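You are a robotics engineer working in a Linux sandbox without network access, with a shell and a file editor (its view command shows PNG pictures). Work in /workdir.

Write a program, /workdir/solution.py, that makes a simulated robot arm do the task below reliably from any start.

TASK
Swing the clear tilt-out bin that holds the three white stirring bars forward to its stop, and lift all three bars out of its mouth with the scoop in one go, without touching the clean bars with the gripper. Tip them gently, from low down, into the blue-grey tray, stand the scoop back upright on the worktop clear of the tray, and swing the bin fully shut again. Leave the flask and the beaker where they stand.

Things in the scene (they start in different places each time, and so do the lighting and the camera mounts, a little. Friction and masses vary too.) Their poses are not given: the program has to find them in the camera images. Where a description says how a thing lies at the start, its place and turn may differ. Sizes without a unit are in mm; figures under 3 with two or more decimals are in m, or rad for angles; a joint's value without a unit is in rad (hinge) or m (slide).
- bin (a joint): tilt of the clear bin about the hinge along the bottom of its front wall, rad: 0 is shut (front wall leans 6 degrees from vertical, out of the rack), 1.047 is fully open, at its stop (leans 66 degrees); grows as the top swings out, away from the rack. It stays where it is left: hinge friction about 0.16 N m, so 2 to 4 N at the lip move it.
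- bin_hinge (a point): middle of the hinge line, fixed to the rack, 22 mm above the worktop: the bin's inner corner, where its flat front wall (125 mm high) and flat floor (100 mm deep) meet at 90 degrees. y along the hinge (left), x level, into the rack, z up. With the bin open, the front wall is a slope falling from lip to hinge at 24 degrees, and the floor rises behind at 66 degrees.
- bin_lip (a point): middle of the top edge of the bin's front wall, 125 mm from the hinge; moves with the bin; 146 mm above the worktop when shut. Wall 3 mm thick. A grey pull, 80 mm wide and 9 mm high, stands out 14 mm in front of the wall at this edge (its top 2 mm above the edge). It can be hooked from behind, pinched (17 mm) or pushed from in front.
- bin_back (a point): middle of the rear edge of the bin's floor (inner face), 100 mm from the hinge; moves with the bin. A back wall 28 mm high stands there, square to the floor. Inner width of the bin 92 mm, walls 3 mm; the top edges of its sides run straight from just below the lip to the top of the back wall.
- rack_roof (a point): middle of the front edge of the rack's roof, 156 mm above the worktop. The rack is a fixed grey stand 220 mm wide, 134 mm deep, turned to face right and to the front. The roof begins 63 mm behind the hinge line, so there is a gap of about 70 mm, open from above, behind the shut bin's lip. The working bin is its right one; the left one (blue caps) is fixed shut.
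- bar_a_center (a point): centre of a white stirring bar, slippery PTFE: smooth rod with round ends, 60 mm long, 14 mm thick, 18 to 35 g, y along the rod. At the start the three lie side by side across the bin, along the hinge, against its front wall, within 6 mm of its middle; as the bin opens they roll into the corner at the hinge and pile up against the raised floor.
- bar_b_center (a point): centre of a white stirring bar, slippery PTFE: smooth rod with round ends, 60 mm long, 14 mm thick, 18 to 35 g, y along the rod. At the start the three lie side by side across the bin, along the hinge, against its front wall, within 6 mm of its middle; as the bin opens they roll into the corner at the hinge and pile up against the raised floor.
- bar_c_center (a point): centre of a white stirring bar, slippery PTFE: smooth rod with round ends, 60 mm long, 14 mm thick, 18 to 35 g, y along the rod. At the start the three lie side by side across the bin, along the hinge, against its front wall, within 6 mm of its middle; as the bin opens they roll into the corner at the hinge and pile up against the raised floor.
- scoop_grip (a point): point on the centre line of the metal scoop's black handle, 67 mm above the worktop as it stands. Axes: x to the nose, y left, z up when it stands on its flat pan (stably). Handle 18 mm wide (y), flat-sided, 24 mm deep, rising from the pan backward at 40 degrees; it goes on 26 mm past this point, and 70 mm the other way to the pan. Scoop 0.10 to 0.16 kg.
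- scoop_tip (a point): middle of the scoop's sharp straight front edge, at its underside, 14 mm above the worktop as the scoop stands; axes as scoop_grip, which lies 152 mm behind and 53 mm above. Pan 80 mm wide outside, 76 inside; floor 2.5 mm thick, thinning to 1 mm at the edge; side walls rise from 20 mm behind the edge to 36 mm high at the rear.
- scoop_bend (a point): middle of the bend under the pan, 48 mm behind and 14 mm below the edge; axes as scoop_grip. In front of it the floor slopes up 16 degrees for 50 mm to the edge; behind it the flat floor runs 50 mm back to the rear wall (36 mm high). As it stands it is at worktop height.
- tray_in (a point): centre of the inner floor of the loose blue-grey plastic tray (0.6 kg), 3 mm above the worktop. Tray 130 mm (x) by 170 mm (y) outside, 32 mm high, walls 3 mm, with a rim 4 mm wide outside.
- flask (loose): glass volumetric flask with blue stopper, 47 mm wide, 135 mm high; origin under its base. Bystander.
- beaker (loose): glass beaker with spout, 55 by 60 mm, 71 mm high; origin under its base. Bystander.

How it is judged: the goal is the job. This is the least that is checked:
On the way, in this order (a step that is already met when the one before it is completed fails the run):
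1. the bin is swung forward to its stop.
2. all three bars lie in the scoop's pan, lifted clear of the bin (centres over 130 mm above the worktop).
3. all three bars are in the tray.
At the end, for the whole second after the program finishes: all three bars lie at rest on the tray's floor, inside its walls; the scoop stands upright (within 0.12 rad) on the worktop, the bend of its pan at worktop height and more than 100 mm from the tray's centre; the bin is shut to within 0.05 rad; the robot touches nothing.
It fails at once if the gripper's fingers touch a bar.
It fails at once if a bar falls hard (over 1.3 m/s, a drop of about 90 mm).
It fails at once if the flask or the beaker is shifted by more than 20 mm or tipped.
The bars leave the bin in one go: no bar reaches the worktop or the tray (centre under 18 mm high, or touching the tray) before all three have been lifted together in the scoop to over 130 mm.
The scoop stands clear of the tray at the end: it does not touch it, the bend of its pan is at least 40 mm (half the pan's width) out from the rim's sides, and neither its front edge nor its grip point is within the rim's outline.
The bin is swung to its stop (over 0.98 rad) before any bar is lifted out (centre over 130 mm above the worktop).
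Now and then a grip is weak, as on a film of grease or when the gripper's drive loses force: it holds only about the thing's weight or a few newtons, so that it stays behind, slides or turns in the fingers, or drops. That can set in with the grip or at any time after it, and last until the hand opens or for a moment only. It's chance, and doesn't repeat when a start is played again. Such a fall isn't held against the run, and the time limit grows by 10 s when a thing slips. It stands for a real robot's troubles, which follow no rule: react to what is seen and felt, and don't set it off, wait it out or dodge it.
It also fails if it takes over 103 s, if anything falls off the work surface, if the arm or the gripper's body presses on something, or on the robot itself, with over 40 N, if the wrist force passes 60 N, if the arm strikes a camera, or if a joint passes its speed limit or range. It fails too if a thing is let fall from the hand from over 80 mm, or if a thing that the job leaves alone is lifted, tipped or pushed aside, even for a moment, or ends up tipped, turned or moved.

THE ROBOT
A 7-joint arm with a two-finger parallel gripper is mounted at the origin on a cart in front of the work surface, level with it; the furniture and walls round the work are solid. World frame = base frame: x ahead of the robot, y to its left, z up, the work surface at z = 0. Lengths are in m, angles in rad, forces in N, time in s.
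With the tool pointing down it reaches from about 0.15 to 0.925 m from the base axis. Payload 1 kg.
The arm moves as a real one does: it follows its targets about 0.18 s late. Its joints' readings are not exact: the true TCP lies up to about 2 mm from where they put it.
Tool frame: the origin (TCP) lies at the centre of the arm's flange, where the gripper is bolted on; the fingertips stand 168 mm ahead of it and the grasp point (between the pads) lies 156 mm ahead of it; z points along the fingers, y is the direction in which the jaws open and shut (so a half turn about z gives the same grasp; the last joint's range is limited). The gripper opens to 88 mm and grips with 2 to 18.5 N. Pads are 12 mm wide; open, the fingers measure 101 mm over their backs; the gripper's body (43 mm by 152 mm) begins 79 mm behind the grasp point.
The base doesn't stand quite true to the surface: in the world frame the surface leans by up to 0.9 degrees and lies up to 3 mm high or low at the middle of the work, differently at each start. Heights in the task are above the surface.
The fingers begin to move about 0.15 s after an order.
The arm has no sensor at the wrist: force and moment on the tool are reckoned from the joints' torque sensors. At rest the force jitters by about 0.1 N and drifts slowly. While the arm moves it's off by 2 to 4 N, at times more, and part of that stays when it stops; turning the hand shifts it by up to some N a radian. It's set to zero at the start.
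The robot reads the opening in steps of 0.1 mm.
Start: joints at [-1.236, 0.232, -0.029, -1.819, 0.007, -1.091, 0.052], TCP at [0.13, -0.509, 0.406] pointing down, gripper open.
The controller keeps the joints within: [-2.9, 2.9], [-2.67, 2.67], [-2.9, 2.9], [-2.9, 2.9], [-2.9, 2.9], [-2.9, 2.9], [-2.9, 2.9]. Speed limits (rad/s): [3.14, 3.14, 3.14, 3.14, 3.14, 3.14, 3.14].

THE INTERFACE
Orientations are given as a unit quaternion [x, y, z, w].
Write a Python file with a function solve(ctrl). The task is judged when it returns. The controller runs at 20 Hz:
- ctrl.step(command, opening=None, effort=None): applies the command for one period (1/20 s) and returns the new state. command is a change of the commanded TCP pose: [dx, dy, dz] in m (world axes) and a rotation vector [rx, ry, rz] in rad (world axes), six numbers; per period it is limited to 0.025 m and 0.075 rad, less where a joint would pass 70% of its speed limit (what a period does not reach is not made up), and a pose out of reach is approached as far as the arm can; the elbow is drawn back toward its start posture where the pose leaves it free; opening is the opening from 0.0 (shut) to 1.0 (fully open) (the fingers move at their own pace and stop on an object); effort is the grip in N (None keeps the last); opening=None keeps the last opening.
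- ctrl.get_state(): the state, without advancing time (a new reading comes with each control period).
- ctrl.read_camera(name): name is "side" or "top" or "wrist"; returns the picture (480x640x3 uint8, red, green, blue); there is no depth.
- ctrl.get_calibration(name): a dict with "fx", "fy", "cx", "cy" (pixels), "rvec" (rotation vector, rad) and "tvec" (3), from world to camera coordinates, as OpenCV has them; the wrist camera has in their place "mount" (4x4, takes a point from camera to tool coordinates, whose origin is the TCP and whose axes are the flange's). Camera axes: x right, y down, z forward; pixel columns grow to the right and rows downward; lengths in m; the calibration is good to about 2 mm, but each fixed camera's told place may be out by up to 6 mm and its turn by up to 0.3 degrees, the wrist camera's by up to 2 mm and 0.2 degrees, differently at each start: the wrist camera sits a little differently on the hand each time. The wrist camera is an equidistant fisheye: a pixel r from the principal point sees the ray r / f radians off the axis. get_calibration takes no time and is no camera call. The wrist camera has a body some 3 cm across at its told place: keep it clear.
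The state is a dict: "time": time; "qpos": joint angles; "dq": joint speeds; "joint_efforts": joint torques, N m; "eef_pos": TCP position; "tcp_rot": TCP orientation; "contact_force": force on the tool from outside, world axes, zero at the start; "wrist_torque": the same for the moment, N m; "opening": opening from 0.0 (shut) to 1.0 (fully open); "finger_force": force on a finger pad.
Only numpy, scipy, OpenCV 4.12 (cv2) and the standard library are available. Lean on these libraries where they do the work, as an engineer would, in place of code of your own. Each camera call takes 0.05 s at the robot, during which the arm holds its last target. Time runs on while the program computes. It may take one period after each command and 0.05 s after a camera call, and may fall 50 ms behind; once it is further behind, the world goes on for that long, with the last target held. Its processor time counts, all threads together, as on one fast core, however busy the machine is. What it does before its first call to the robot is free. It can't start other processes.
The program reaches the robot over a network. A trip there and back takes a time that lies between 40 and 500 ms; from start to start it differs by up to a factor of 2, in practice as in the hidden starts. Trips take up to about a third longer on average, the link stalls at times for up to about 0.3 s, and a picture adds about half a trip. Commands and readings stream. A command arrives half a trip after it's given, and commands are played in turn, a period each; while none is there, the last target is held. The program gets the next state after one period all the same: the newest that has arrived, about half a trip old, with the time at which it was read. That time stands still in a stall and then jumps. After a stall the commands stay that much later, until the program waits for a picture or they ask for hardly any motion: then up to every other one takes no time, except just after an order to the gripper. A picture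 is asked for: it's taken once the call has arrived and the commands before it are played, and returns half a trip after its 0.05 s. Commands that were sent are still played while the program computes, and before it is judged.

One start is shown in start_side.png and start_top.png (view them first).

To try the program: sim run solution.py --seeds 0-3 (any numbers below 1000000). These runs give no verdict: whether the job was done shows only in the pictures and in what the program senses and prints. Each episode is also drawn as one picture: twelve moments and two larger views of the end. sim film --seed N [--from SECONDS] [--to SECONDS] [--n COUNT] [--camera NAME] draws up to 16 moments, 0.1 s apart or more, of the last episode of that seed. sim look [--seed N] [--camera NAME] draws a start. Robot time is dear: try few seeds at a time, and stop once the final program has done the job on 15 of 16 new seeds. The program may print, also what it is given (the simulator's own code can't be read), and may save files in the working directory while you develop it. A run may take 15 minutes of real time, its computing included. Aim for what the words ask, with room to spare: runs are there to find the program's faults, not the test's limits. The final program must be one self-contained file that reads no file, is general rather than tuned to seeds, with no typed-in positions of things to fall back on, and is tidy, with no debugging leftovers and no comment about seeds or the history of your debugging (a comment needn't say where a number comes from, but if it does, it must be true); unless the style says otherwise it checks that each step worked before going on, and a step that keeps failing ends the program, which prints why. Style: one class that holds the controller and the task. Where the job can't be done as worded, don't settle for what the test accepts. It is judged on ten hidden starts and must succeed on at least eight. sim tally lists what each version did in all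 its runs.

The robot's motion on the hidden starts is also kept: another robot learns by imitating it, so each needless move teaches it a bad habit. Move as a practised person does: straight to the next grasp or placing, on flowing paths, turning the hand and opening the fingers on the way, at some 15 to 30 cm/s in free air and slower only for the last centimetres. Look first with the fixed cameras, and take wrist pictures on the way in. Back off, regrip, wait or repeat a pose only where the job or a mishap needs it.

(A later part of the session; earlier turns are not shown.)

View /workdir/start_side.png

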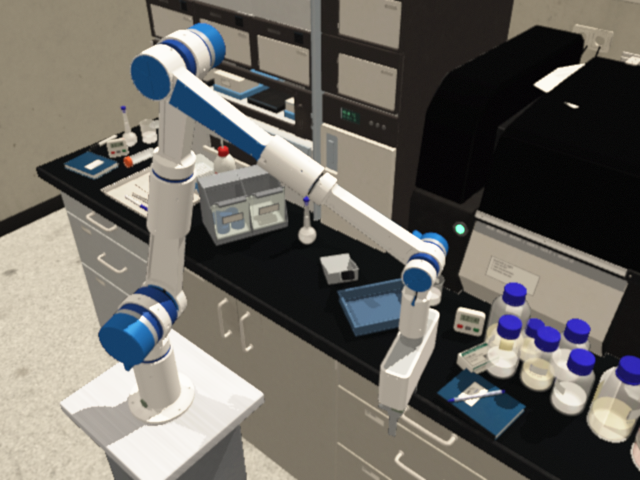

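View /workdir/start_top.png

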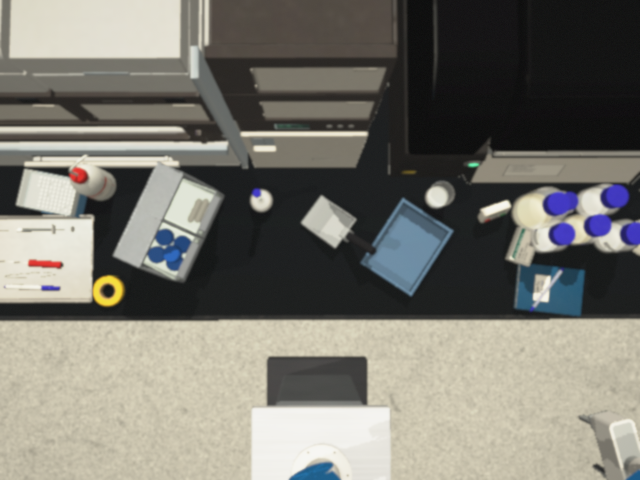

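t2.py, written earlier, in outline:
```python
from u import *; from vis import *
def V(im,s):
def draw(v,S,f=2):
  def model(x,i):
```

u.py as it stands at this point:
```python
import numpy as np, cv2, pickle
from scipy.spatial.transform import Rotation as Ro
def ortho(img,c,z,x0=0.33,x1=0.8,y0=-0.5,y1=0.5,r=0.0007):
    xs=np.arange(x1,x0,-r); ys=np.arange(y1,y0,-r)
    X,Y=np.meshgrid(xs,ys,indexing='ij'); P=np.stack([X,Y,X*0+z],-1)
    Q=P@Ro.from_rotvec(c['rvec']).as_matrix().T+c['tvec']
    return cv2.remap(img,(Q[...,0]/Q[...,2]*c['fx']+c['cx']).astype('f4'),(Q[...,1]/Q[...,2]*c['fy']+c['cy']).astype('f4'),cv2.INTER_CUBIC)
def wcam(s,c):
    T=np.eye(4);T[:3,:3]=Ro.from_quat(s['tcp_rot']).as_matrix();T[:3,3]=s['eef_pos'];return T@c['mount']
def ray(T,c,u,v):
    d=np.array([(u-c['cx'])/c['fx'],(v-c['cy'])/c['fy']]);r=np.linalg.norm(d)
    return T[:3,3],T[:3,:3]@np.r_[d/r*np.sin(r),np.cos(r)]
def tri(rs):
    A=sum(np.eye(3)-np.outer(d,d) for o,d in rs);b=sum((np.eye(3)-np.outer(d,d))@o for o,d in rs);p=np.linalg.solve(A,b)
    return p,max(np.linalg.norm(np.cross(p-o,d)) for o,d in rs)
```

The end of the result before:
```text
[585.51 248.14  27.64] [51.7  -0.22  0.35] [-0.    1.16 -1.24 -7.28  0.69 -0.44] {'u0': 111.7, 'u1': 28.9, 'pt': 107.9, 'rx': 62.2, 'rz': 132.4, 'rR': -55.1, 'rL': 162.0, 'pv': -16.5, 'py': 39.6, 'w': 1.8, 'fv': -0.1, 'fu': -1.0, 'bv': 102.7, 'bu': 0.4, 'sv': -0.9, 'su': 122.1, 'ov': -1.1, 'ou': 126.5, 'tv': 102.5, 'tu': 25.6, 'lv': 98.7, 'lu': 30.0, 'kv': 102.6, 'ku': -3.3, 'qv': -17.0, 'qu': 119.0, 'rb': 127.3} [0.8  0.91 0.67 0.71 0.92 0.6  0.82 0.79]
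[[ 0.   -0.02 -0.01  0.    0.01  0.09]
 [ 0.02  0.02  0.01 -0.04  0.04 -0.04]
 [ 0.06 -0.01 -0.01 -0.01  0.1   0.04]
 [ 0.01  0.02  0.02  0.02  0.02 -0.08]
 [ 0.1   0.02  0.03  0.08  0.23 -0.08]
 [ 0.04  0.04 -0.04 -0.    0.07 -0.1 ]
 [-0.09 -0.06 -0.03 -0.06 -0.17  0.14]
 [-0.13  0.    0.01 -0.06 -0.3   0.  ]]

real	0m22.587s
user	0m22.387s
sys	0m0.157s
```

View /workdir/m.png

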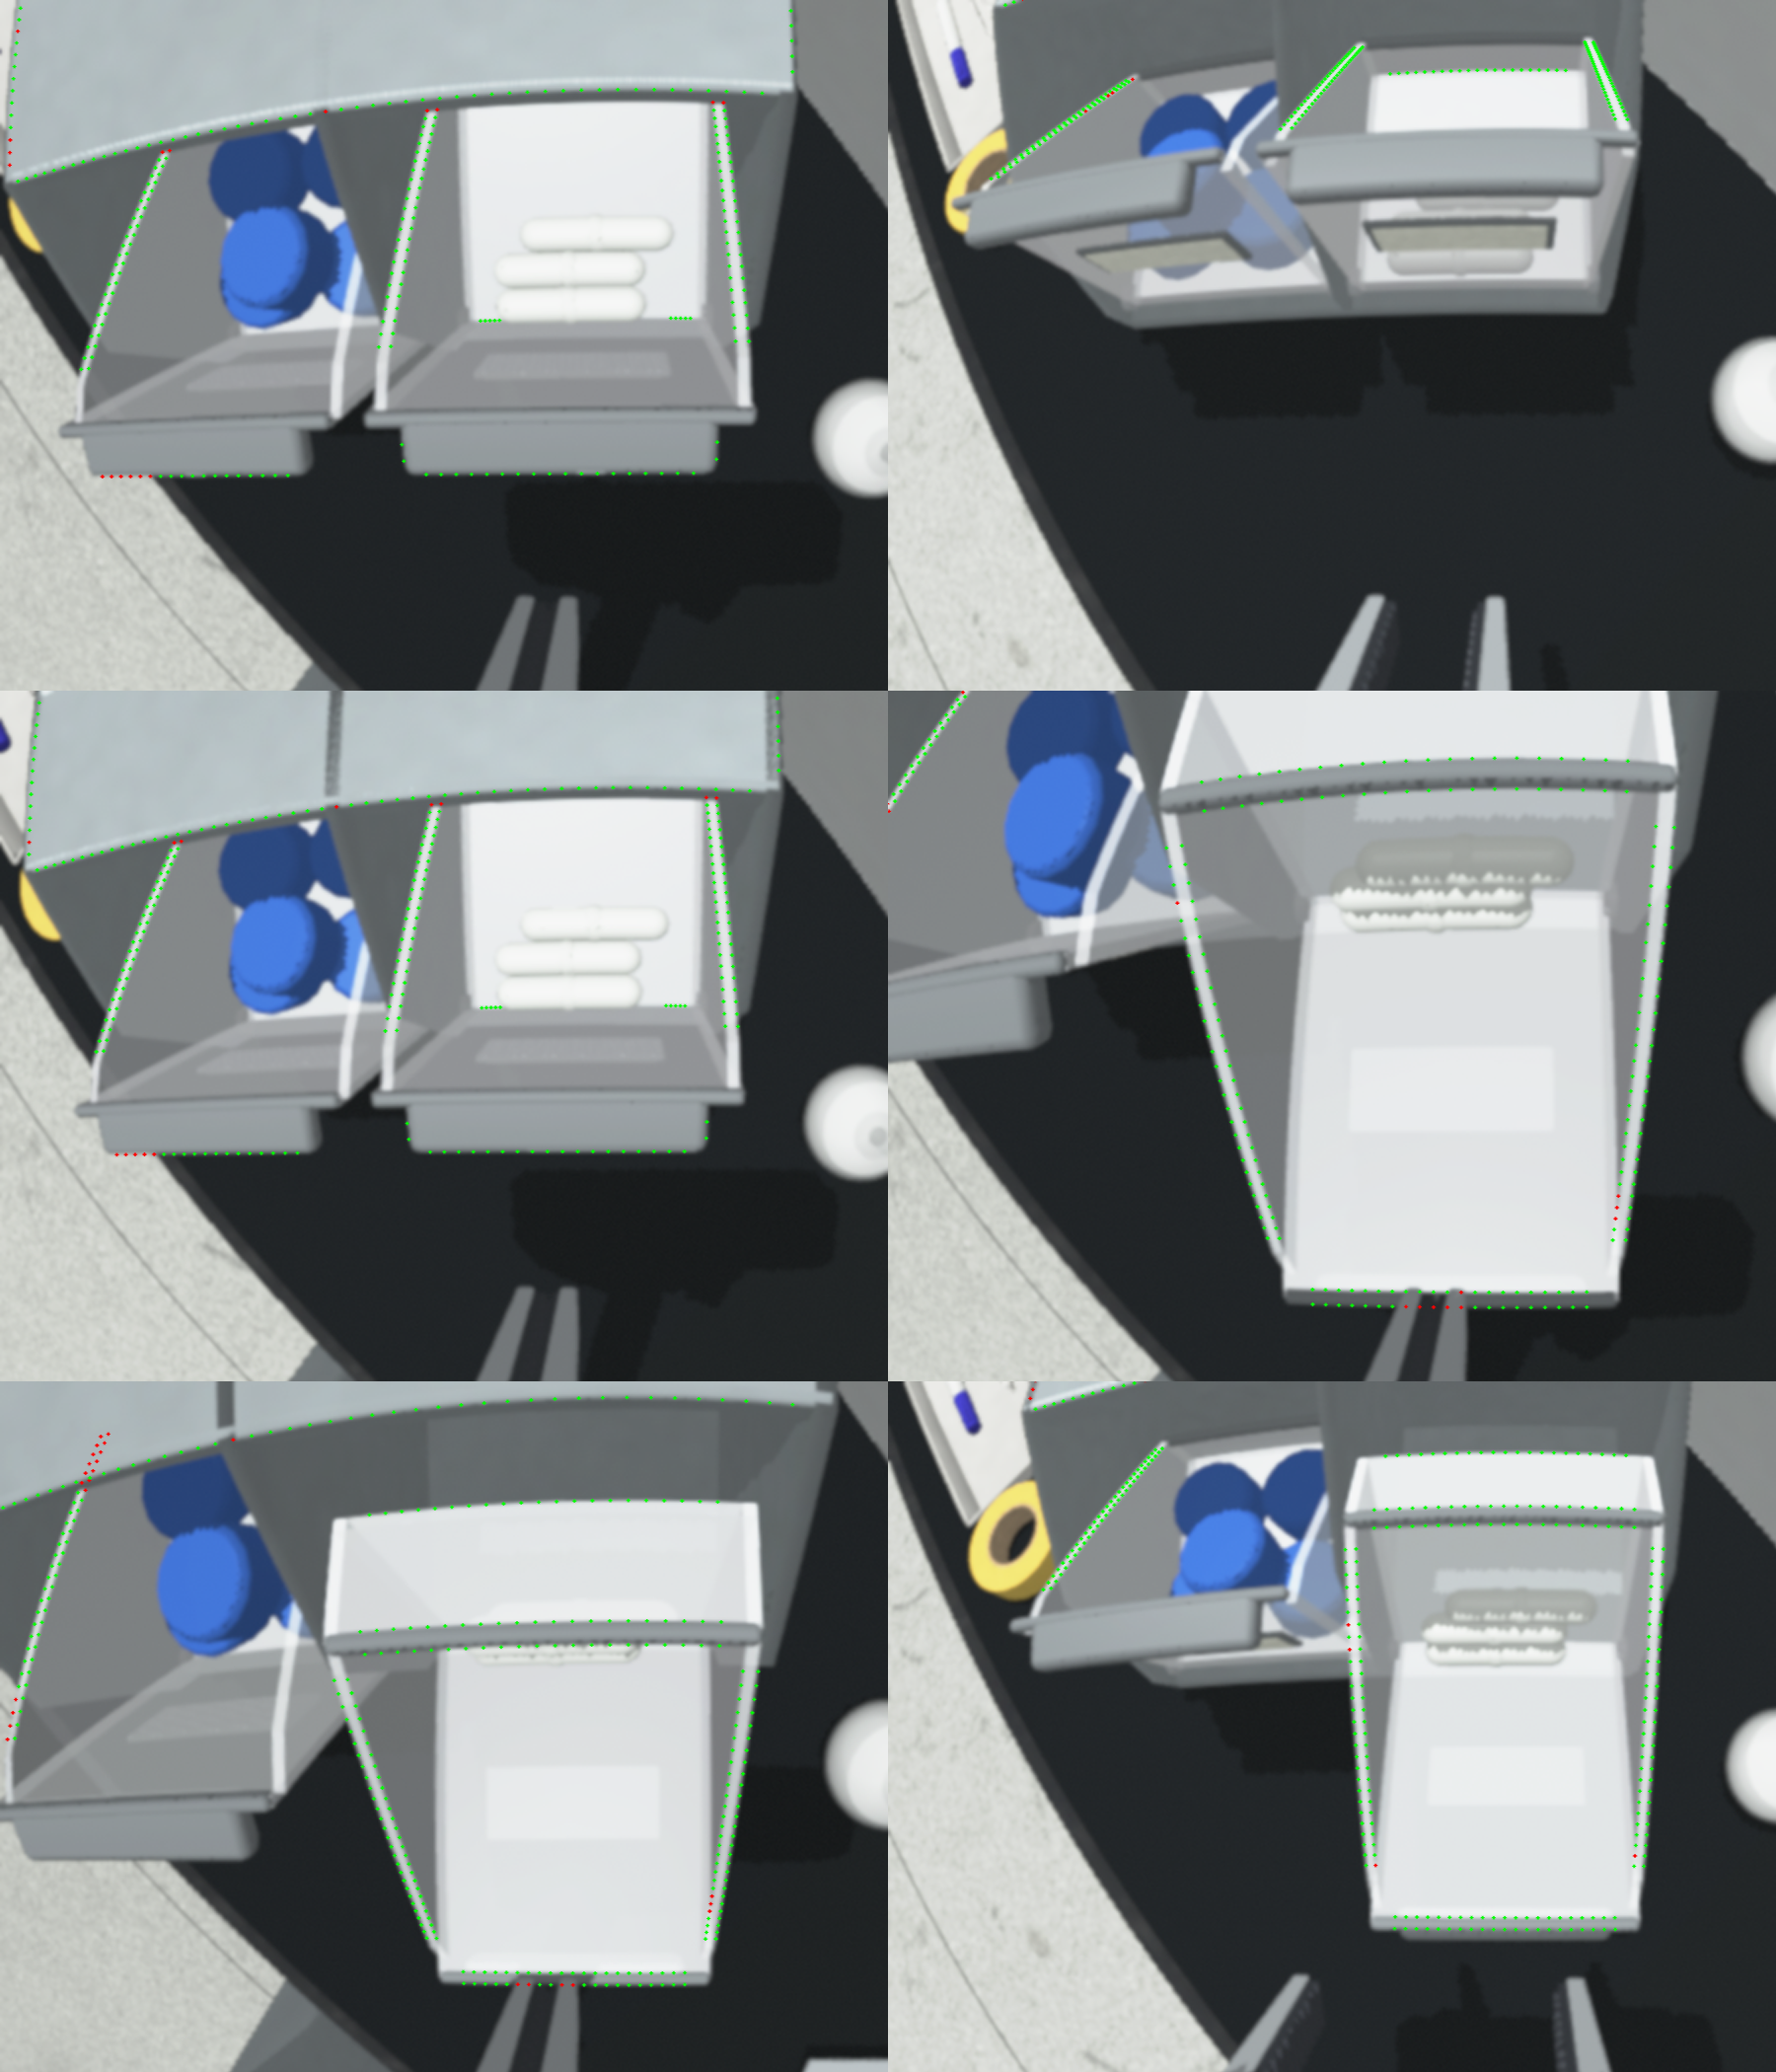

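```bash
cd /workdir; cat > t5.py <<'E'
from t2 import *
l2,p2,c,F=pickle.load(open('d/p2.pkl','rb'))
np.set_printoptions(suppress=True,precision=2,linewidth=150)
c2=dict(c); c2['mount']=c['mount']@np.linalg.inv(pose(0,.00116,-.00124,-.00728,.00069,-.00044))
W=[View(v.image,c2,v.tool) for v in vs[:2]]+[View(x[1],c2,x[2]) for x in p2[4:6]]
g=dict(tx=0,tz=.7,w=40,z24=-2,z80=20,zt=22,xr=-100,xb=-100,bx=-93,bz=30); names=list(g)
def geo(v):
    G=type('G',(),dict(zip(names,v)))
    return edges(((G.tx,-37,G.tz),(G.tx,37,G.tz)),*mirrored(((-2,G.w,.3),(-17,G.w,-3.5)),((-26,G.w,G.z24),(-76,G.w,G.z80)),((-90,G.w,G.zt),(-97,G.w,G.zt)),((G.xr,38,G.zt),(G.xr,17,G.zt)),((G.xb,36,-14),(G.xb,20,-14))),step=2)
def model(x): return apply(pose(*x[:6]),geo(x[6:]))
x0=np.r_[.5694,-.0143,.019,.8287,0,0,list(g.values())]
x,q=fit([(v,model) for v in W],x0,[.005]*3+[.03,.005,.005]+[.05,.05,1,4,4,.3,2,2,1,1],(10,6,4,3,2))
print(x[:3]*1000,x[3:6]/DEG,{k:round(float(a),1) for k,a in zip(names,x[6:])},np.round(q,2))
im=[draw(W[i],model(x),4)[a:a+900,b:b+900] for i,a,b in ((0,0,700),(1,350,700),(2,350,750),(3,300,700))]
cv2.imwrite('m.png',np.vstack([np.hstack(im[:2]),np.hstack(im[2:4])])[...,::-1])
S=geo(x[6:])
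H=pose(z=168 * MM, roll=np.pi)
for P in p2[4:9]:
    v=View(P[1],c,P[2]); s0=coords(P[2]@F) if P[0]=='held' else x[:6]
    y,q=fit([(v,lambda y:apply(pose(*y),S))],s0,[.005]*3+[.03,.01,.01],(10,5,2)); z=coords(np.linalg.inv(P[2]@H)@pose(*y)); print(P[0],y[:3]*1000,y[3:]/DEG,np.round(q,2),z[:3]*1000,z[3:]/DEG)
E
time OMP_NUM_THREADS=1 python3 t5.py
```

View /workdir/m.png

```text
[571.2  -13.26  18.63] [47.14 -0.07  0.1 ] {'tx': -0.0, 'tz': 0.7, 'w': 40.3, 'z24': 0.0, 'z80': 18.3, 'zt': 21.9, 'xr': -98.4, 'xb': -97.9, 'bx': -93.0, 'bz': 30.0} [1.   1.   1.   0.62]
scoop [569.71 -13.81  18.79] [47.52 -0.12  0.17] [1.] [  94.45   -0.19 -156.57] [ 2.32 29.93  1.38]
scoop [570.8  -13.91  18.36] [47.47 -0.05  0.04] [1.] [ 96.8    0.21 -87.05] [ 0.01 28.45 -0.06]
held [570.46 -13.97  18.72] [47.95  0.22 -0.04] [0.97] [ 97.16  -0.63 -86.38] [ 0.55 28.69  0.04]
held [570.22 -14.29  78.44] [47.91  0.27 -0.03] [0.98] [ 97.17  -0.66 -86.37] [ 0.53 28.69  0.04]
held [570.48 -13.98  78.75] [47.95  0.22 -0.04] [0.97] [ 97.17  -0.65 -86.36] [ 0.54 28.69  0.05]

real	0m1.663s
user	0m1.400s
sys	0m0.222s
```

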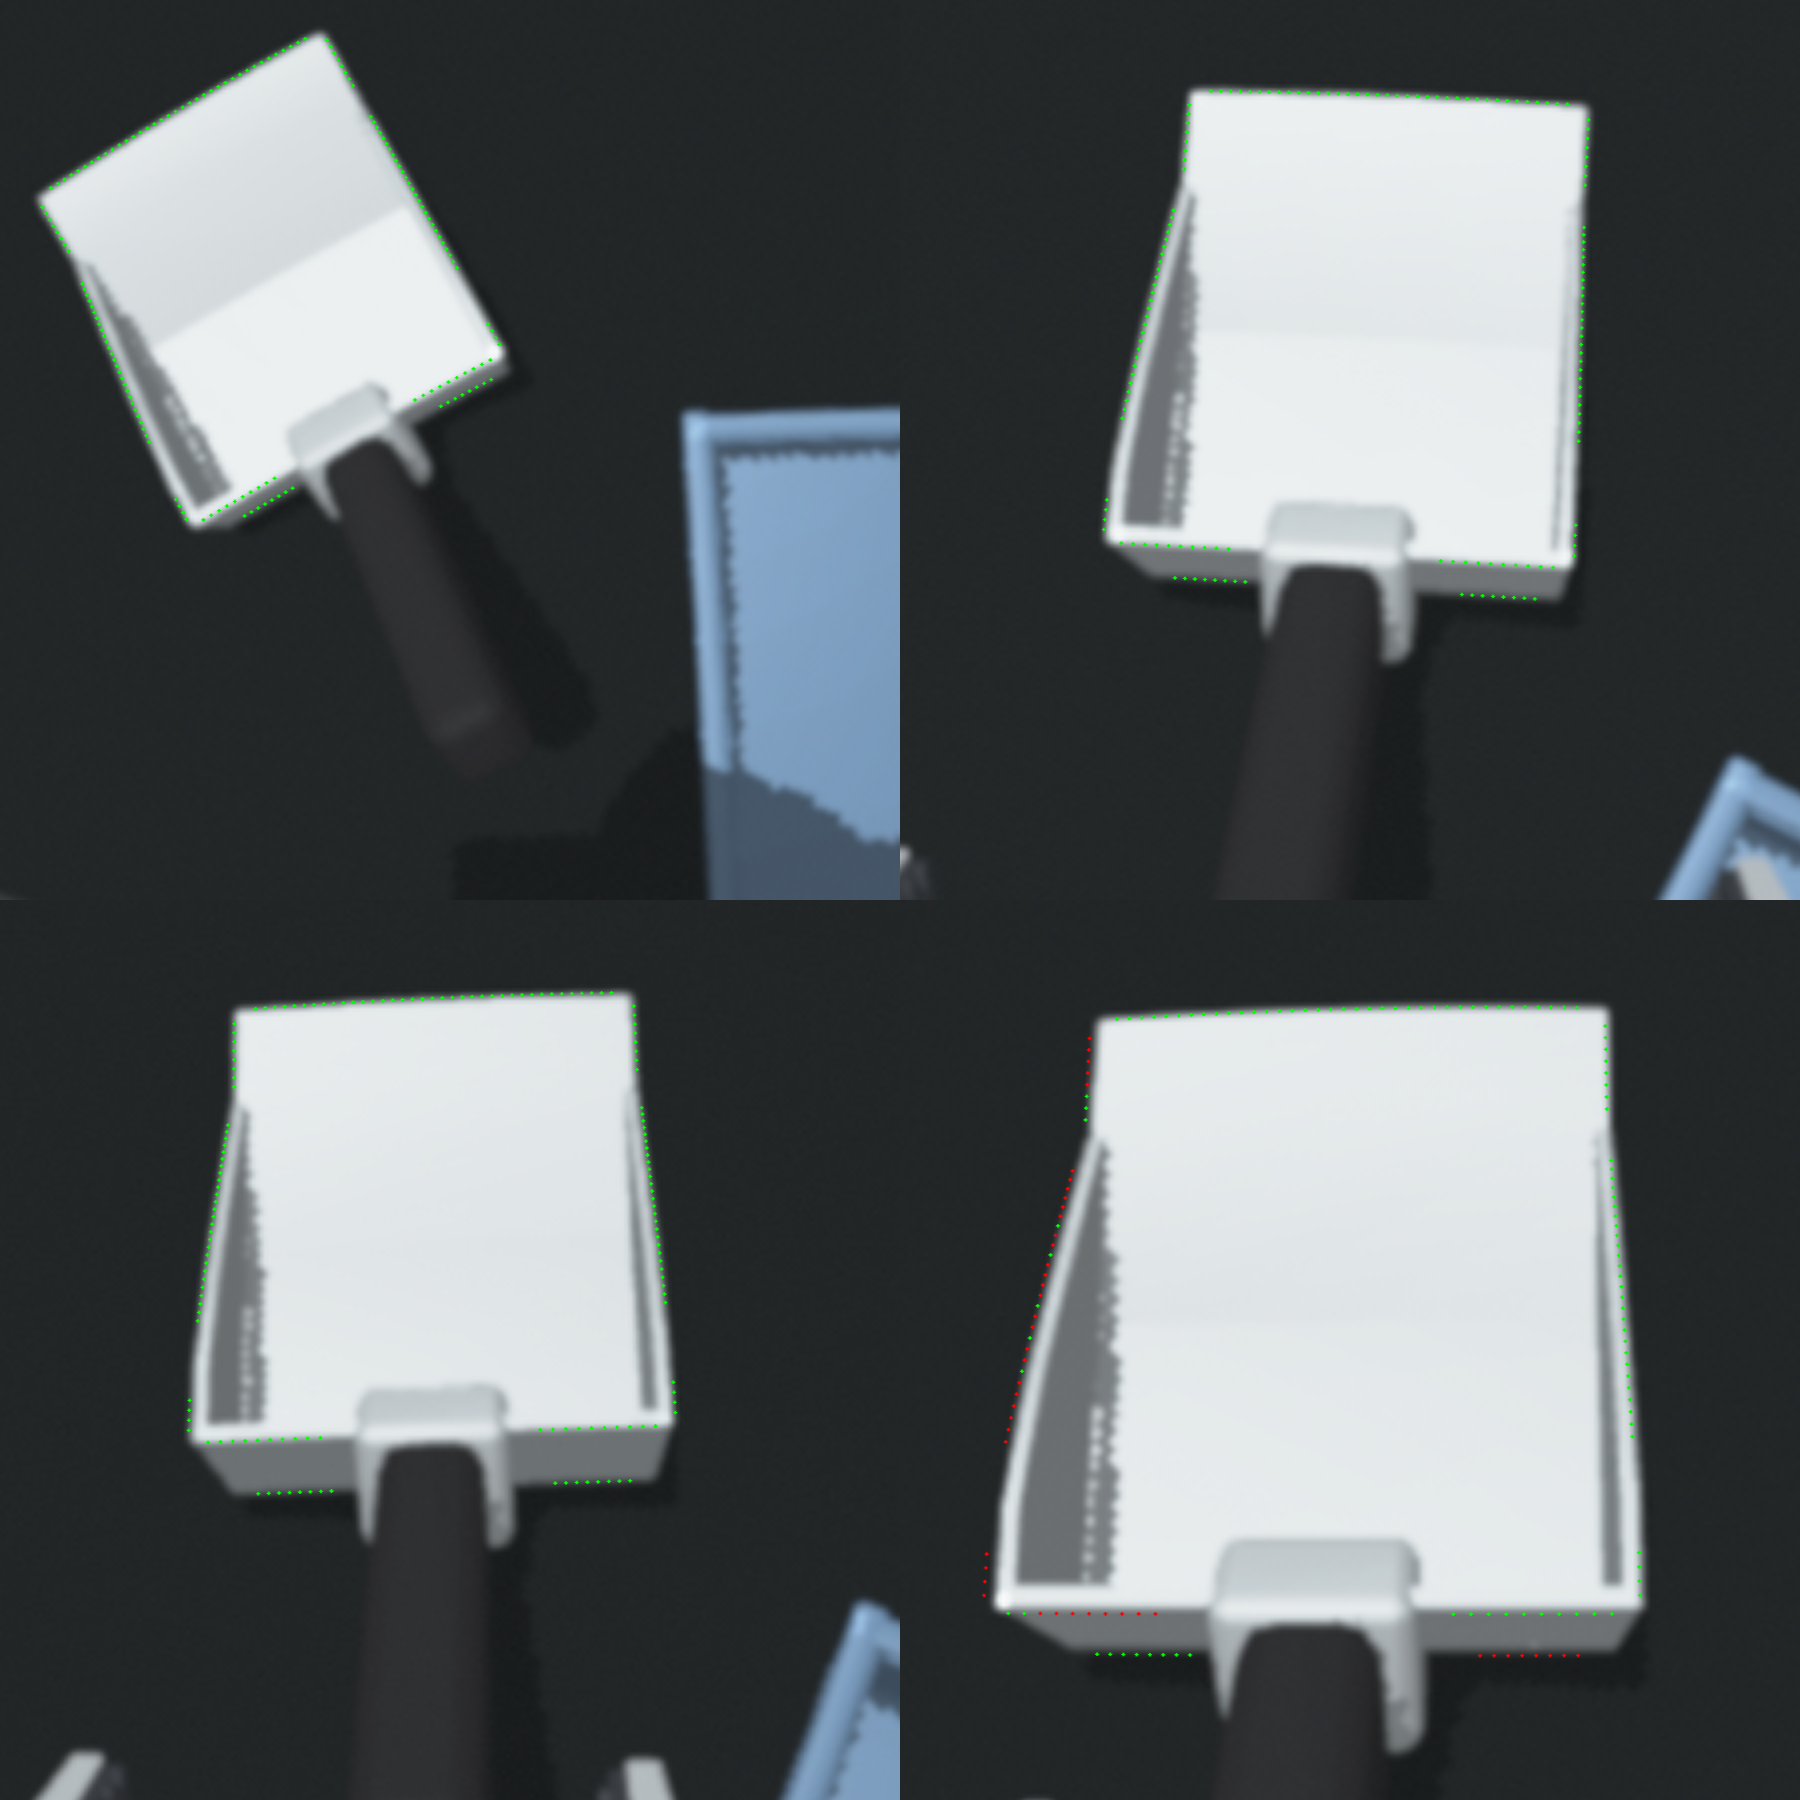

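```bash
cd /workdir; cat > t6.py <<'E'
from u import *
np.set_printoptions(suppress=True,precision=2,linewidth=170)
l,p,c,F=pickle.load(open('d/p2.pkl','rb'))
for s,T in l:
    t=s['time']
    if 17.6<t<22.6 or (t>22.6 and int(t*20)%4==0):
        R=Ro.from_quat(s['tcp_rot']).as_matrix()
        print(round(t,2),T[:3,3]*1000,(s['eef_pos']-T[:3,3])*1000,R.T@s['wrist_torque'],s['joint_efforts'][4:],round(s['opening'],3),round(s['finger_force'],1))
for x in p: print(x[0],x[3]['time'],x[3]['eef_pos']*1000,x[3]['qpos'])
E
python3 t6.py
```

```text
17.65 [ 398.17 -187.89  251.72] [-0.36 -0.32 22.31] [-0.03 -2.29 -0.57] [ 3.26 -1.35  0.47] 0.601 0.0
17.7 [ 398.17 -187.89  251.72] [-0.6  -0.63 15.93] [ 0.3  -1.88 -0.48] [ 2.83 -0.65  0.41] 0.601 0.0
17.75 [ 398.17 -187.89  251.72] [-0.82 -0.82 10.87] [ 0.41 -1.98 -0.53] [ 2.97 -0.6   0.45] 0.601 0.0
17.78 [ 398.17 -187.89  251.72] [-0.84 -0.83  8.25] [ 0.3  -1.84 -0.47] [ 2.75 -0.76  0.45] 0.601 0.0
17.84 [ 398.17 -187.89  251.72] [-0.68 -0.68  5.04] [ 0.27 -1.95 -0.51] [ 2.84 -0.78  0.48] 0.601 0.0
17.9 [ 398.17 -187.89  251.72] [-0.49 -0.51  3.19] [ 0.03 -2.05 -0.52] [ 2.83 -1.23  0.46] 0.601 0.0
18.27 [ 398.21 -187.86  251.66] [-0.05  0.06  0.53] [-0.   -2.01 -0.5 ] [ 2.5  -1.31  0.56] 0.601 0.0
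18.32 [ 398.37 -187.76  251.38] [-0.22 -0.09  0.76] [-0.11 -2.04 -0.51] [ 2.52 -1.48  0.55] 0.601 0.0
18.37 [ 398.79 -187.48  250.67] [-0.67 -0.37  1.39] [-0.09 -2.08 -0.51] [ 2.56 -1.49  0.59] 0.601 0.0
18.43 [ 399.56 -186.97  249.35] [-1.45 -0.9   2.7 ] [-0.08 -2.05 -0.51] [ 2.51 -1.42  0.53] 0.601 0.0
18.45 [ 400.77 -186.18  247.28] [-2.65 -1.7   4.7 ] [-0.09 -2.03 -0.51] [ 2.54 -1.46  0.6 ] 0.601 0.0
18.52 [ 402.4  -185.11  244.48] [-4.25 -2.75  7.37] [-0.11 -1.98 -0.48] [ 2.49 -1.47  0.55] 0.601 0.0
18.57 [ 404.4  -183.79  241.05] [-6.08 -3.93 10.66] [-0.09 -1.95 -0.48] [ 2.39 -1.38  0.51] 0.601 0.0
18.62 [ 406.64 -182.31  237.2 ] [-7.92 -5.15 14.08] [ 0.1  -2.07 -0.52] [ 2.57 -1.16  0.59] 0.601 0.0
18.68 [ 409.02 -180.74  233.13] [-9.7  -6.35 17.28] [ 0.11 -1.97 -0.49] [ 2.7  -1.08  0.53] 0.601 0.0
18.73 [ 411.42 -179.15  228.99] [-11.23  -7.38  19.89] [ 0.21 -2.29 -0.61] [ 3.26 -1.12  0.56] 0.601 0.0
18.76 [ 413.83 -177.55  224.86] [-12.82  -8.47  22.68] [ 0.15 -2.08 -0.54] [ 2.9  -1.1   0.45] 0.601 0.0
18.82 [ 416.24 -175.96  220.72] [-13.16  -8.76  23.24] [ 0.23 -2.11 -0.55] [ 2.99 -1.03  0.49] 0.601 0.0
18.88 [ 418.65 -174.36  216.59] [-13.7   -9.08  24.05] [-0.21 -2.12 -0.52] [ 2.84 -1.67  0.49] 0.601 0.0
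18.91 [ 421.04 -172.77  212.48] [-14.74  -9.72  25.74] [-0.33 -2.03 -0.5 ] [ 2.67 -1.79  0.45] 0.601 0.0
18.95 [ 423.35 -171.23  208.5 ] [-15.27 -10.03  26.48] [-0.15 -2.17 -0.53] [ 2.94 -1.66  0.49] 0.601 0.0
19.02 [ 425.48 -169.81  204.83] [-14.18  -9.02  24.  ] [-0.08 -1.91 -0.48] [ 2.58 -1.35  0.42] 0.601 0.0
19.07 [ 427.31 -168.59  201.68] [-13.92  -8.63  22.95] [ 0.03 -2.08 -0.53] [ 2.84 -1.41  0.45] 0.601 0.0
19.12 [ 428.75 -167.63  199.21] [-13.33  -7.93  21.18] [ 0.23 -1.98 -0.51] [ 2.74 -0.99  0.44] 0.601 0.0
19.16 [ 429.76 -166.95  197.47] [-12.85  -7.57  20.17] [ 0.21 -2.03 -0.53] [ 2.79 -1.06  0.43] 0.601 0.0
19.22 [ 430.38 -166.54  196.41] [-10.69  -6.3   16.6 ] [ 0.14 -1.77 -0.46] [ 2.41 -0.95  0.38] 0.601 0.0
19.27 [ 430.68 -166.34  195.9 ] [-8.25 -4.9  12.84] [ 0.01 -2.05 -0.52] [ 2.64 -1.35  0.44] 0.601 0.0
19.32 [ 430.78 -166.27  195.72] [-6.25 -3.71  9.78] [ 0.2  -2.28 -0.59] [ 3.01 -1.3   0.54] 0.601 0.0
19.37 [ 430.8  -166.26  195.68] [-4.7  -2.65  7.38] [ 0.11 -2.48 -0.65] [ 3.2  -1.58  0.59] 0.601 0.0
19.43 [ 430.8  -166.26  195.68] [-2.98 -1.48  4.71] [ 0.07 -2.04 -0.52] [ 2.59 -1.29  0.47] 0.601 0.0
19.47 [ 430.8  -166.26  195.68] [-2.1  -0.9   3.32] [ 0.07 -1.91 -0.47] [ 2.44 -1.21  0.38] 0.601 0.0
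19.52 [ 430.8  -166.26  195.68] [-1.22 -0.38  1.96] [ 0.11 -1.89 -0.49] [ 2.38 -1.2   0.43] 0.601 0.0
19.57 [ 430.8  -166.26  195.68] [-0.82 -0.16  1.42] [ 0.04 -1.73 -0.43] [ 1.98 -1.15  0.43] 0.601 0.0
19.62 [ 430.8  -166.26  195.68] [-0.4  -0.04  1.02] [ 0.1  -1.68 -0.43] [ 1.89 -0.99  0.51] 0.601 0.0
19.68 [ 430.8  -166.26  195.68] [-0.2  -0.05  0.86] [ 0.24 -1.7  -0.44] [ 1.93 -0.81  0.48] 0.601 0.0
19.97 [ 430.8  -166.26  195.68] [ 0.62 -0.35  0.6 ] [ 0.21 -1.82 -0.47] [ 2.06 -0.97  0.53] 0.601 0.0
20.03 [ 430.8  -166.26  195.68] [ 0.49 -0.29  0.5 ] [ 0.24 -1.79 -0.47] [ 2.02 -0.87  0.52] 0.601 0.0
20.08 [ 430.8  -166.26  195.68] [ 0.33 -0.21  0.37] [ 0.27 -1.73 -0.45] [ 1.96 -0.78  0.48] 0.601 0.0
20.12 [ 430.8  -166.26  195.68] [ 0.21 -0.17  0.32] [ 0.27 -1.73 -0.46] [ 2.   -0.77  0.56] 0.601 0.0
20.17 [ 430.8  -166.26  195.68] [ 0.16 -0.17  0.26] [ 0.22 -1.77 -0.46] [ 2.01 -0.89  0.51] 0.601 0.0
20.23 [ 430.8  -166.26  195.68] [ 0.07 -0.04  0.14] [ 0.21 -1.85 -0.48] [ 2.09 -0.92  0.57] 0.575 0.0
20.26 [ 430.8  -166.26  195.68] [ 0.03 -0.07  0.08] [ 0.17 -1.85 -0.48] [ 2.08 -1.03  0.5 ] 0.542 0.0
20.32 [ 430.8  -166.26  195.68] [-0.01 -0.02 -0.05] [ 0.16 -1.85 -0.49] [ 2.11 -1.01  0.51] 0.436 0.0
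20.38 [ 430.8  -166.26  195.68] [-0.02  0.07 -0.14] [ 0.11 -1.94 -0.49] [ 2.16 -1.18  0.54] 0.318 0.0
20.43 [ 430.8  -166.26  195.68] [-0.07  0.13 -0.2 ] [ 0.12 -1.93 -0.5 ] [ 2.14 -1.21  0.55] 0.214 0.1
20.48 [ 430.8  -166.26  195.68] [-0.13  0.1  -0.18] [-0.06 -1.91 -0.47] [ 2.03 -1.35  0.55] 0.202 18.5
20.53 [ 430.8  -166.26  195.68] [-0.14  0.13 -0.11] [-0.08 -1.96 -0.48] [ 2.07 -1.41  0.57] 0.202 18.5
20.57 [ 430.8  -166.26  195.68] [-0.17  0.13 -0.06] [-0.04 -1.98 -0.47] [ 2.06 -1.41  0.52] 0.202 18.5
20.63 [ 430.8  -166.26  195.68] [-0.19  0.12 -0.  ] [-0.06 -2.01 -0.47] [ 2.12 -1.46  0.52] 0.202 18.5
20.68 [ 430.8  -166.26  195.68] [-0.25  0.12  0.02] [-0.1  -2.02 -0.48] [ 2.07 -1.47  0.53] 0.202 18.5
20.73 [ 430.8  -166.26  195.68] [-0.25  0.06  0.1 ] [-0.05 -2.   -0.46] [ 2.08 -1.41  0.49] 0.202 18.5
20.78 [ 430.8  -166.26  195.68] [-0.26  0.08  0.12] [-0.01 -2.02 -0.47] [ 2.1  -1.35  0.54] 0.202 18.5
20.82 [ 430.8  -166.26  195.68] [-0.25  0.04  0.13] [-0.02 -2.05 -0.46] [ 2.08 -1.36  0.49] 0.202 18.5
20.88 [ 430.8  -166.26  195.68] [-0.24  0.01  0.19] [-0.   -2.09 -0.48] [ 2.19 -1.38  0.53] 0.202 18.5
20.92 [ 430.8  -166.26  195.68] [-0.25  0.02  0.19] [-0.   -2.13 -0.49] [ 2.26 -1.38  0.57] 0.202 18.5
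20.98 [ 430.8  -166.26  195.68] [-0.18  0.01  0.24] [ 0.03 -2.11 -0.48] [ 2.19 -1.31  0.51] 0.202 18.5
21.02 [ 430.8  -166.26  195.68] [-0.17  0.01  0.27] [ 0.01 -2.09 -0.49] [ 2.16 -1.33  0.56] 0.202 18.5
21.07 [ 430.8  -166.26  195.68] [-0.16  0.04  0.25] [ 0.02 -2.09 -0.48] [ 2.15 -1.34  0.55] 0.202 18.5
21.13 [ 430.8  -166.26  195.68] [-0.12  0.04  0.31] [ 0.01 -2.13 -0.48] [ 2.27 -1.32  0.56] 0.202 18.5
21.44 [ 430.8  -166.26  195.76] [-0.11  0.07  0.24] [ 0.07 -2.06 -0.47] [ 2.2  -1.2   0.52] 0.202 18.5
21.49 [ 430.8  -166.26  196.09] [-0.1   0.04 -0.04] [ 0.08 -2.07 -0.47] [ 2.17 -1.2   0.55] 0.202 18.5
21.55 [ 430.8  -166.26  196.95] [-0.08  0.02 -0.87] [ 0.07 -2.06 -0.47] [ 2.13 -1.21  0.57] 0.202 18.5
21.59 [ 430.8  -166.26  198.56] [-0.12  0.05 -2.53] [ 0.04 -2.06 -0.47] [ 2.18 -1.23  0.55] 0.202 18.5
21.65 [ 430.8  -166.26  201.06] [-0.08  0.03 -4.99] [ 0.06 -2.08 -0.49] [ 2.11 -1.22  0.56] 0.202 18.5
21.7 [ 430.8  -166.26  204.45] [-0.1   0.03 -8.3 ] [ 0.05 -2.08 -0.5 ] [ 2.23 -1.3   0.58] 0.202 18.5
21.74 [ 430.8  -166.26  208.59] [ -0.08  -0.01 -12.17] [ 0.07 -2.02 -0.47] [ 2.11 -1.33  0.51] 0.202 18.5
21.78 [ 430.8  -166.26  213.26] [ -0.1    0.01 -16.44] [ 0.05 -1.98 -0.46] [ 1.99 -1.6   0.47] 0.202 18.5
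21.85 [ 430.8  -166.26  218.18] [ -0.34   0.1  -20.05] [ 0.05 -2.05 -0.47] [ 2.11 -1.65  0.56] 0.202 18.5
21.9 [ 430.8  -166.26  223.18] [ -0.57   0.17 -23.33] [ 0.02 -2.19 -0.52] [ 2.31 -1.83  0.54] 0.202 18.5
21.94 [ 430.8  -166.26  228.18] [ -0.86   0.33 -26.37] [ 0.16 -2.17 -0.52] [ 2.31 -1.55  0.57] 0.202 18.5
21.98 [ 430.8  -166.26  233.18] [ -0.9    0.69 -28.84] [ 0.27 -2.31 -0.57] [ 2.52 -1.42  0.61] 0.202 18.5
22.05 [ 430.8  -166.26  238.11] [ -0.68   0.68 -28.58] [ 0.28 -2.21 -0.53] [ 2.46 -1.29  0.63] 0.202 18.5
22.1 [ 430.8  -166.26  242.77] [ -0.52   0.46 -28.93] [ 0.09 -2.39 -0.57] [ 2.6  -1.6   0.68] 0.202 18.5
22.15 [ 430.8  -166.26  246.92] [ -0.36   0.24 -28.48] [ 0.03 -2.22 -0.52] [ 2.39 -1.62  0.53] 0.202 18.5
22.15 [ 430.8  -166.26  250.31] [ -0.36   0.24 -31.87] [ 0.03 -2.22 -0.52] [ 2.39 -1.62  0.53] 0.202 18.5
22.15 [ 430.8  -166.26  252.81] [ -0.36   0.24 -34.37] [ 0.03 -2.22 -0.52] [ 2.39 -1.62  0.53] 0.202 18.5
22.15 [ 430.8  -166.26  254.42] [ -0.36   0.24 -35.98] [ 0.03 -2.22 -0.52] [ 2.39 -1.62  0.53] 0.202 18.5
22.34 [ 430.8  -166.26  255.27] [ -0.     0.06 -18.91] [ 0.06 -2.3  -0.54] [ 2.65 -1.38  0.61] 0.202 18.5
22.4 [ 430.8  -166.26  255.61] [  0.11   0.04 -15.79] [ 0.26 -2.14 -0.51] [ 2.47 -1.    0.59] 0.202 18.5
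22.45 [ 430.8  -166.26  255.68] [  0.1    0.08 -14.29] [ 0.08 -2.11 -0.49] [ 2.42 -1.21  0.51] 0.202 18.5
22.48 [ 430.8  -166.26  255.68] [  0.03   0.13 -13.8 ] [ 0.08 -2.19 -0.51] [ 2.5  -1.35  0.54] 0.202 18.5
22.55 [ 430.8  -166.26  255.68] [ -0.23   0.22 -11.97] [-0.04 -2.36 -0.55] [ 2.68 -1.52  0.62] 0.202 18.5
22.63 [ 430.8  -166.26  255.68] [-0.26  0.21 -8.16] [ 0.01 -2.38 -0.56] [ 2.75 -1.43  0.64] 0.202 18.5
23.22 [ 430.8  -166.26  255.68] [-0.25 -0.07  0.27] [ 0.18 -2.19 -0.53] [ 2.62 -0.98  0.53] 0.202 18.5
23.43 [ 430.8  -166.26  255.68] [-0.09  0.07  0.33] [ 0.18 -2.21 -0.52] [ 2.67 -0.93  0.58] 0.202 18.5
23.62 [ 430.8  -166.26  255.68] [-0.03  0.03  0.43] [ 0.11 -2.28 -0.53] [ 2.72 -0.82  0.58] 0.202 18.5
23.81 [ 430.8  -166.26  255.68] [ 0.1  -0.06  0.52] [ 0.12 -2.29 -0.54] [ 2.7  -0.67  0.59] 0.202 18.5
24.02 [ 430.8  -166.26  255.68] [ 0.19 -0.12  0.59] [ 0.08 -2.33 -0.55] [ 2.77 -0.77  0.56] 0.202 18.5
24.43 [ 430.8  -166.26  255.68] [ 0.07 -0.    0.46] [-0.05 -2.3  -0.54] [ 2.76 -0.96  0.59] 0.202 18.5
24.61 [ 430.8  -166.26  255.68] [-0.01  0.07  0.37] [ 0.06 -2.28 -0.53] [ 2.71 -0.8   0.58] 0.202 18.5
24.82 [ 430.8  -166.26  255.68] [-0.08  0.04  0.36] [ 0.12 -2.31 -0.54] [ 2.78 -0.66  0.6 ] 0.202 18.5
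25.01 [ 430.8  -166.26  255.68] [-0.1   0.04  0.32] [ 0.11 -2.3  -0.55] [ 2.78 -0.74  0.6 ] 0.202 18.5
25.23 [ 430.8  -166.26  255.68] [-0.09  0.04  0.35] [ 0.12 -2.32 -0.54] [ 2.77 -0.7   0.65] 0.202 18.5
25.42 [ 430.8  -166.26  255.68] [-0.11  0.06  0.35] [ 0.12 -2.31 -0.55] [ 2.8  -0.69  0.61] 0.202 18.5
25.82 [ 430.8  -166.26  256.5 ] [-0.06  0.08 -0.45] [ 0.12 -2.31 -0.56] [ 2.75 -0.67  0.62] 0.202 18.5
26.02 [ 430.8  -166.26  273.22] [ -0.08   0.07 -17.09] [ 0.16 -2.24 -0.54] [ 2.66 -0.78  0.56] 0.202 18.5
26.23 [ 430.82 -166.09  310.58] [ -0.97   0.59 -47.9 ] [ 0.14 -2.44 -0.59] [ 2.89 -1.07  0.69] 0.202 18.5
26.41 [ 432.23 -153.21  342.61] [ -1.65 -12.92 -56.06] [ 0.27 -2.41 -0.59] [ 3.07 -0.77  0.66] 0.202 18.5
26.63 [ 437.22 -110.69  355.99] [ -5.83 -50.91 -29.5 ] [ 0.06 -2.33 -0.55] [ 3.07 -0.58  0.63] 0.202 18.5
26.82 [443.78 -59.26 362.99] [-10.13 -79.66 -14.71] [ 0.   -2.35 -0.56] [ 3.15 -0.07  0.62] 0.202 18.5
27.23 [458.24  48.19 370.12] [ -13.1  -100.86   -4.44] [ 0.01 -2.13 -0.53] [2.39 1.29 0.6 ] 0.202 18.5
27.43 [463.22  85.14 370.34] [ -15.7  -112.05   -3.16] [-0.01 -2.3  -0.58] [2.36 1.75 0.62] 0.202 18.5
27.62 [464.    91.01 370.27] [ -9.49 -67.4    1.06] [ 0.06 -2.46 -0.65] [2.05 2.71 0.7 ] 0.202 18.5
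27.83 [464.    91.01 370.27] [ -3.18 -20.7    2.11] [ 0.21 -1.99 -0.56] [1.09 2.62 0.6 ] 0.202 18.5
28.4 [464.09  91.12 370.25] [-0.24 -0.53  0.55] [ 0.01 -2.1  -0.55] [1.67 2.64 0.54] 0.202 18.5
28.42 [464.49  91.64 370.16] [-0.62 -1.08  0.61] [ 0.01 -2.14 -0.57] [1.7  2.72 0.48] 0.202 18.5
28.42 [465.5   92.94 369.9 ] [-1.63 -2.38  0.86] [ 0.01 -2.14 -0.57] [1.7  2.72 0.48] 0.202 18.5
28.42 [467.4   95.39 369.41] [-3.53 -4.83  1.35] [ 0.01 -2.14 -0.57] [1.7  2.72 0.48] 0.202 18.5
28.42 [470.36  99.2  368.62] [-6.49 -8.64  2.15] [ 0.01 -2.14 -0.57] [1.7  2.72 0.48] 0.202 18.5
28.42 [474.39 104.4  367.47] [-10.52 -13.84   3.3 ] [ 0.01 -2.14 -0.57] [1.7  2.72 0.48] 0.202 18.5
28.81 [490.87 125.64 361.98] [-26.87 -34.51   8.63] [-0.02 -2.   -0.53] [1.63 2.48 0.48] 0.202 18.5
29.0 [513.68 155.05 352.3 ] [-47.45 -61.07  17.89] [-0.04 -2.24 -0.59] [1.51 2.85 0.67] 0.202 18.5
29.41 [524.44 168.93 346.89] [-21.37 -28.92  10.7 ] [-0.19 -2.01 -0.55] [1.12 2.59 0.59] 0.202 18.5
29.44 [524.44 168.93 346.89] [-17.8  -24.17   9.1 ] [-0.05 -2.11 -0.58] [1.05 2.82 0.66] 0.202 18.5
29.61 [524.44 168.93 346.89] [-5.   -6.04  2.43] [-0.12 -1.97 -0.55] [0.82 2.67 0.66] 0.202 18.5
shut 3.9583 [550.96 203.12 356.56] [ 0.09  0.35  0.41 -1.8  -0.16 -1.03 -0.36]
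open 12.7583 [526.6  171.94 286.08] [ 0.37  0.41 -0.   -1.88  0.   -0.85 -0.54]
open 14.1583 [565.97 222.23 323.91] [ 0.44  0.48 -0.   -1.67 -0.08 -1.14 -0.43]
open 15.6 [473.13 128.02 340.44] [ 0.28  0.2   0.01 -2.02  0.23 -0.72 -0.78]
scoop 18.225 [ 398.16 -187.86  252.33] [-0.47  0.31 -0.07 -2.15  0.85 -0.74 -1.98]
scoop 19.9333 [ 431.4  -166.61  196.33] [-0.5   0.43  0.06 -2.14  0.87 -0.6  -2.01]
held 21.3833 [ 430.71 -166.22  196.03] [-0.53  0.42  0.11 -2.15  0.85 -0.59 -1.99]
held 23.1667 [ 430.49 -166.36  255.9 ] [-0.51  0.31  0.08 -2.12  0.74 -0.69 -1.84]
held 25.725 [ 430.71 -166.21  256.04] [-0.52  0.31  0.1  -2.13  0.74 -0.69 -1.83]
pre 28.3583 [463.82  90.54 370.88] [ 0.1   0.15  0.17 -2.01 -0.03 -0.99 -0.62]
pre 30.0417 [524.21 168.55 347.59] [ 0.3   0.36  0.12 -1.8  -0.18 -1.22 -0.41]
```

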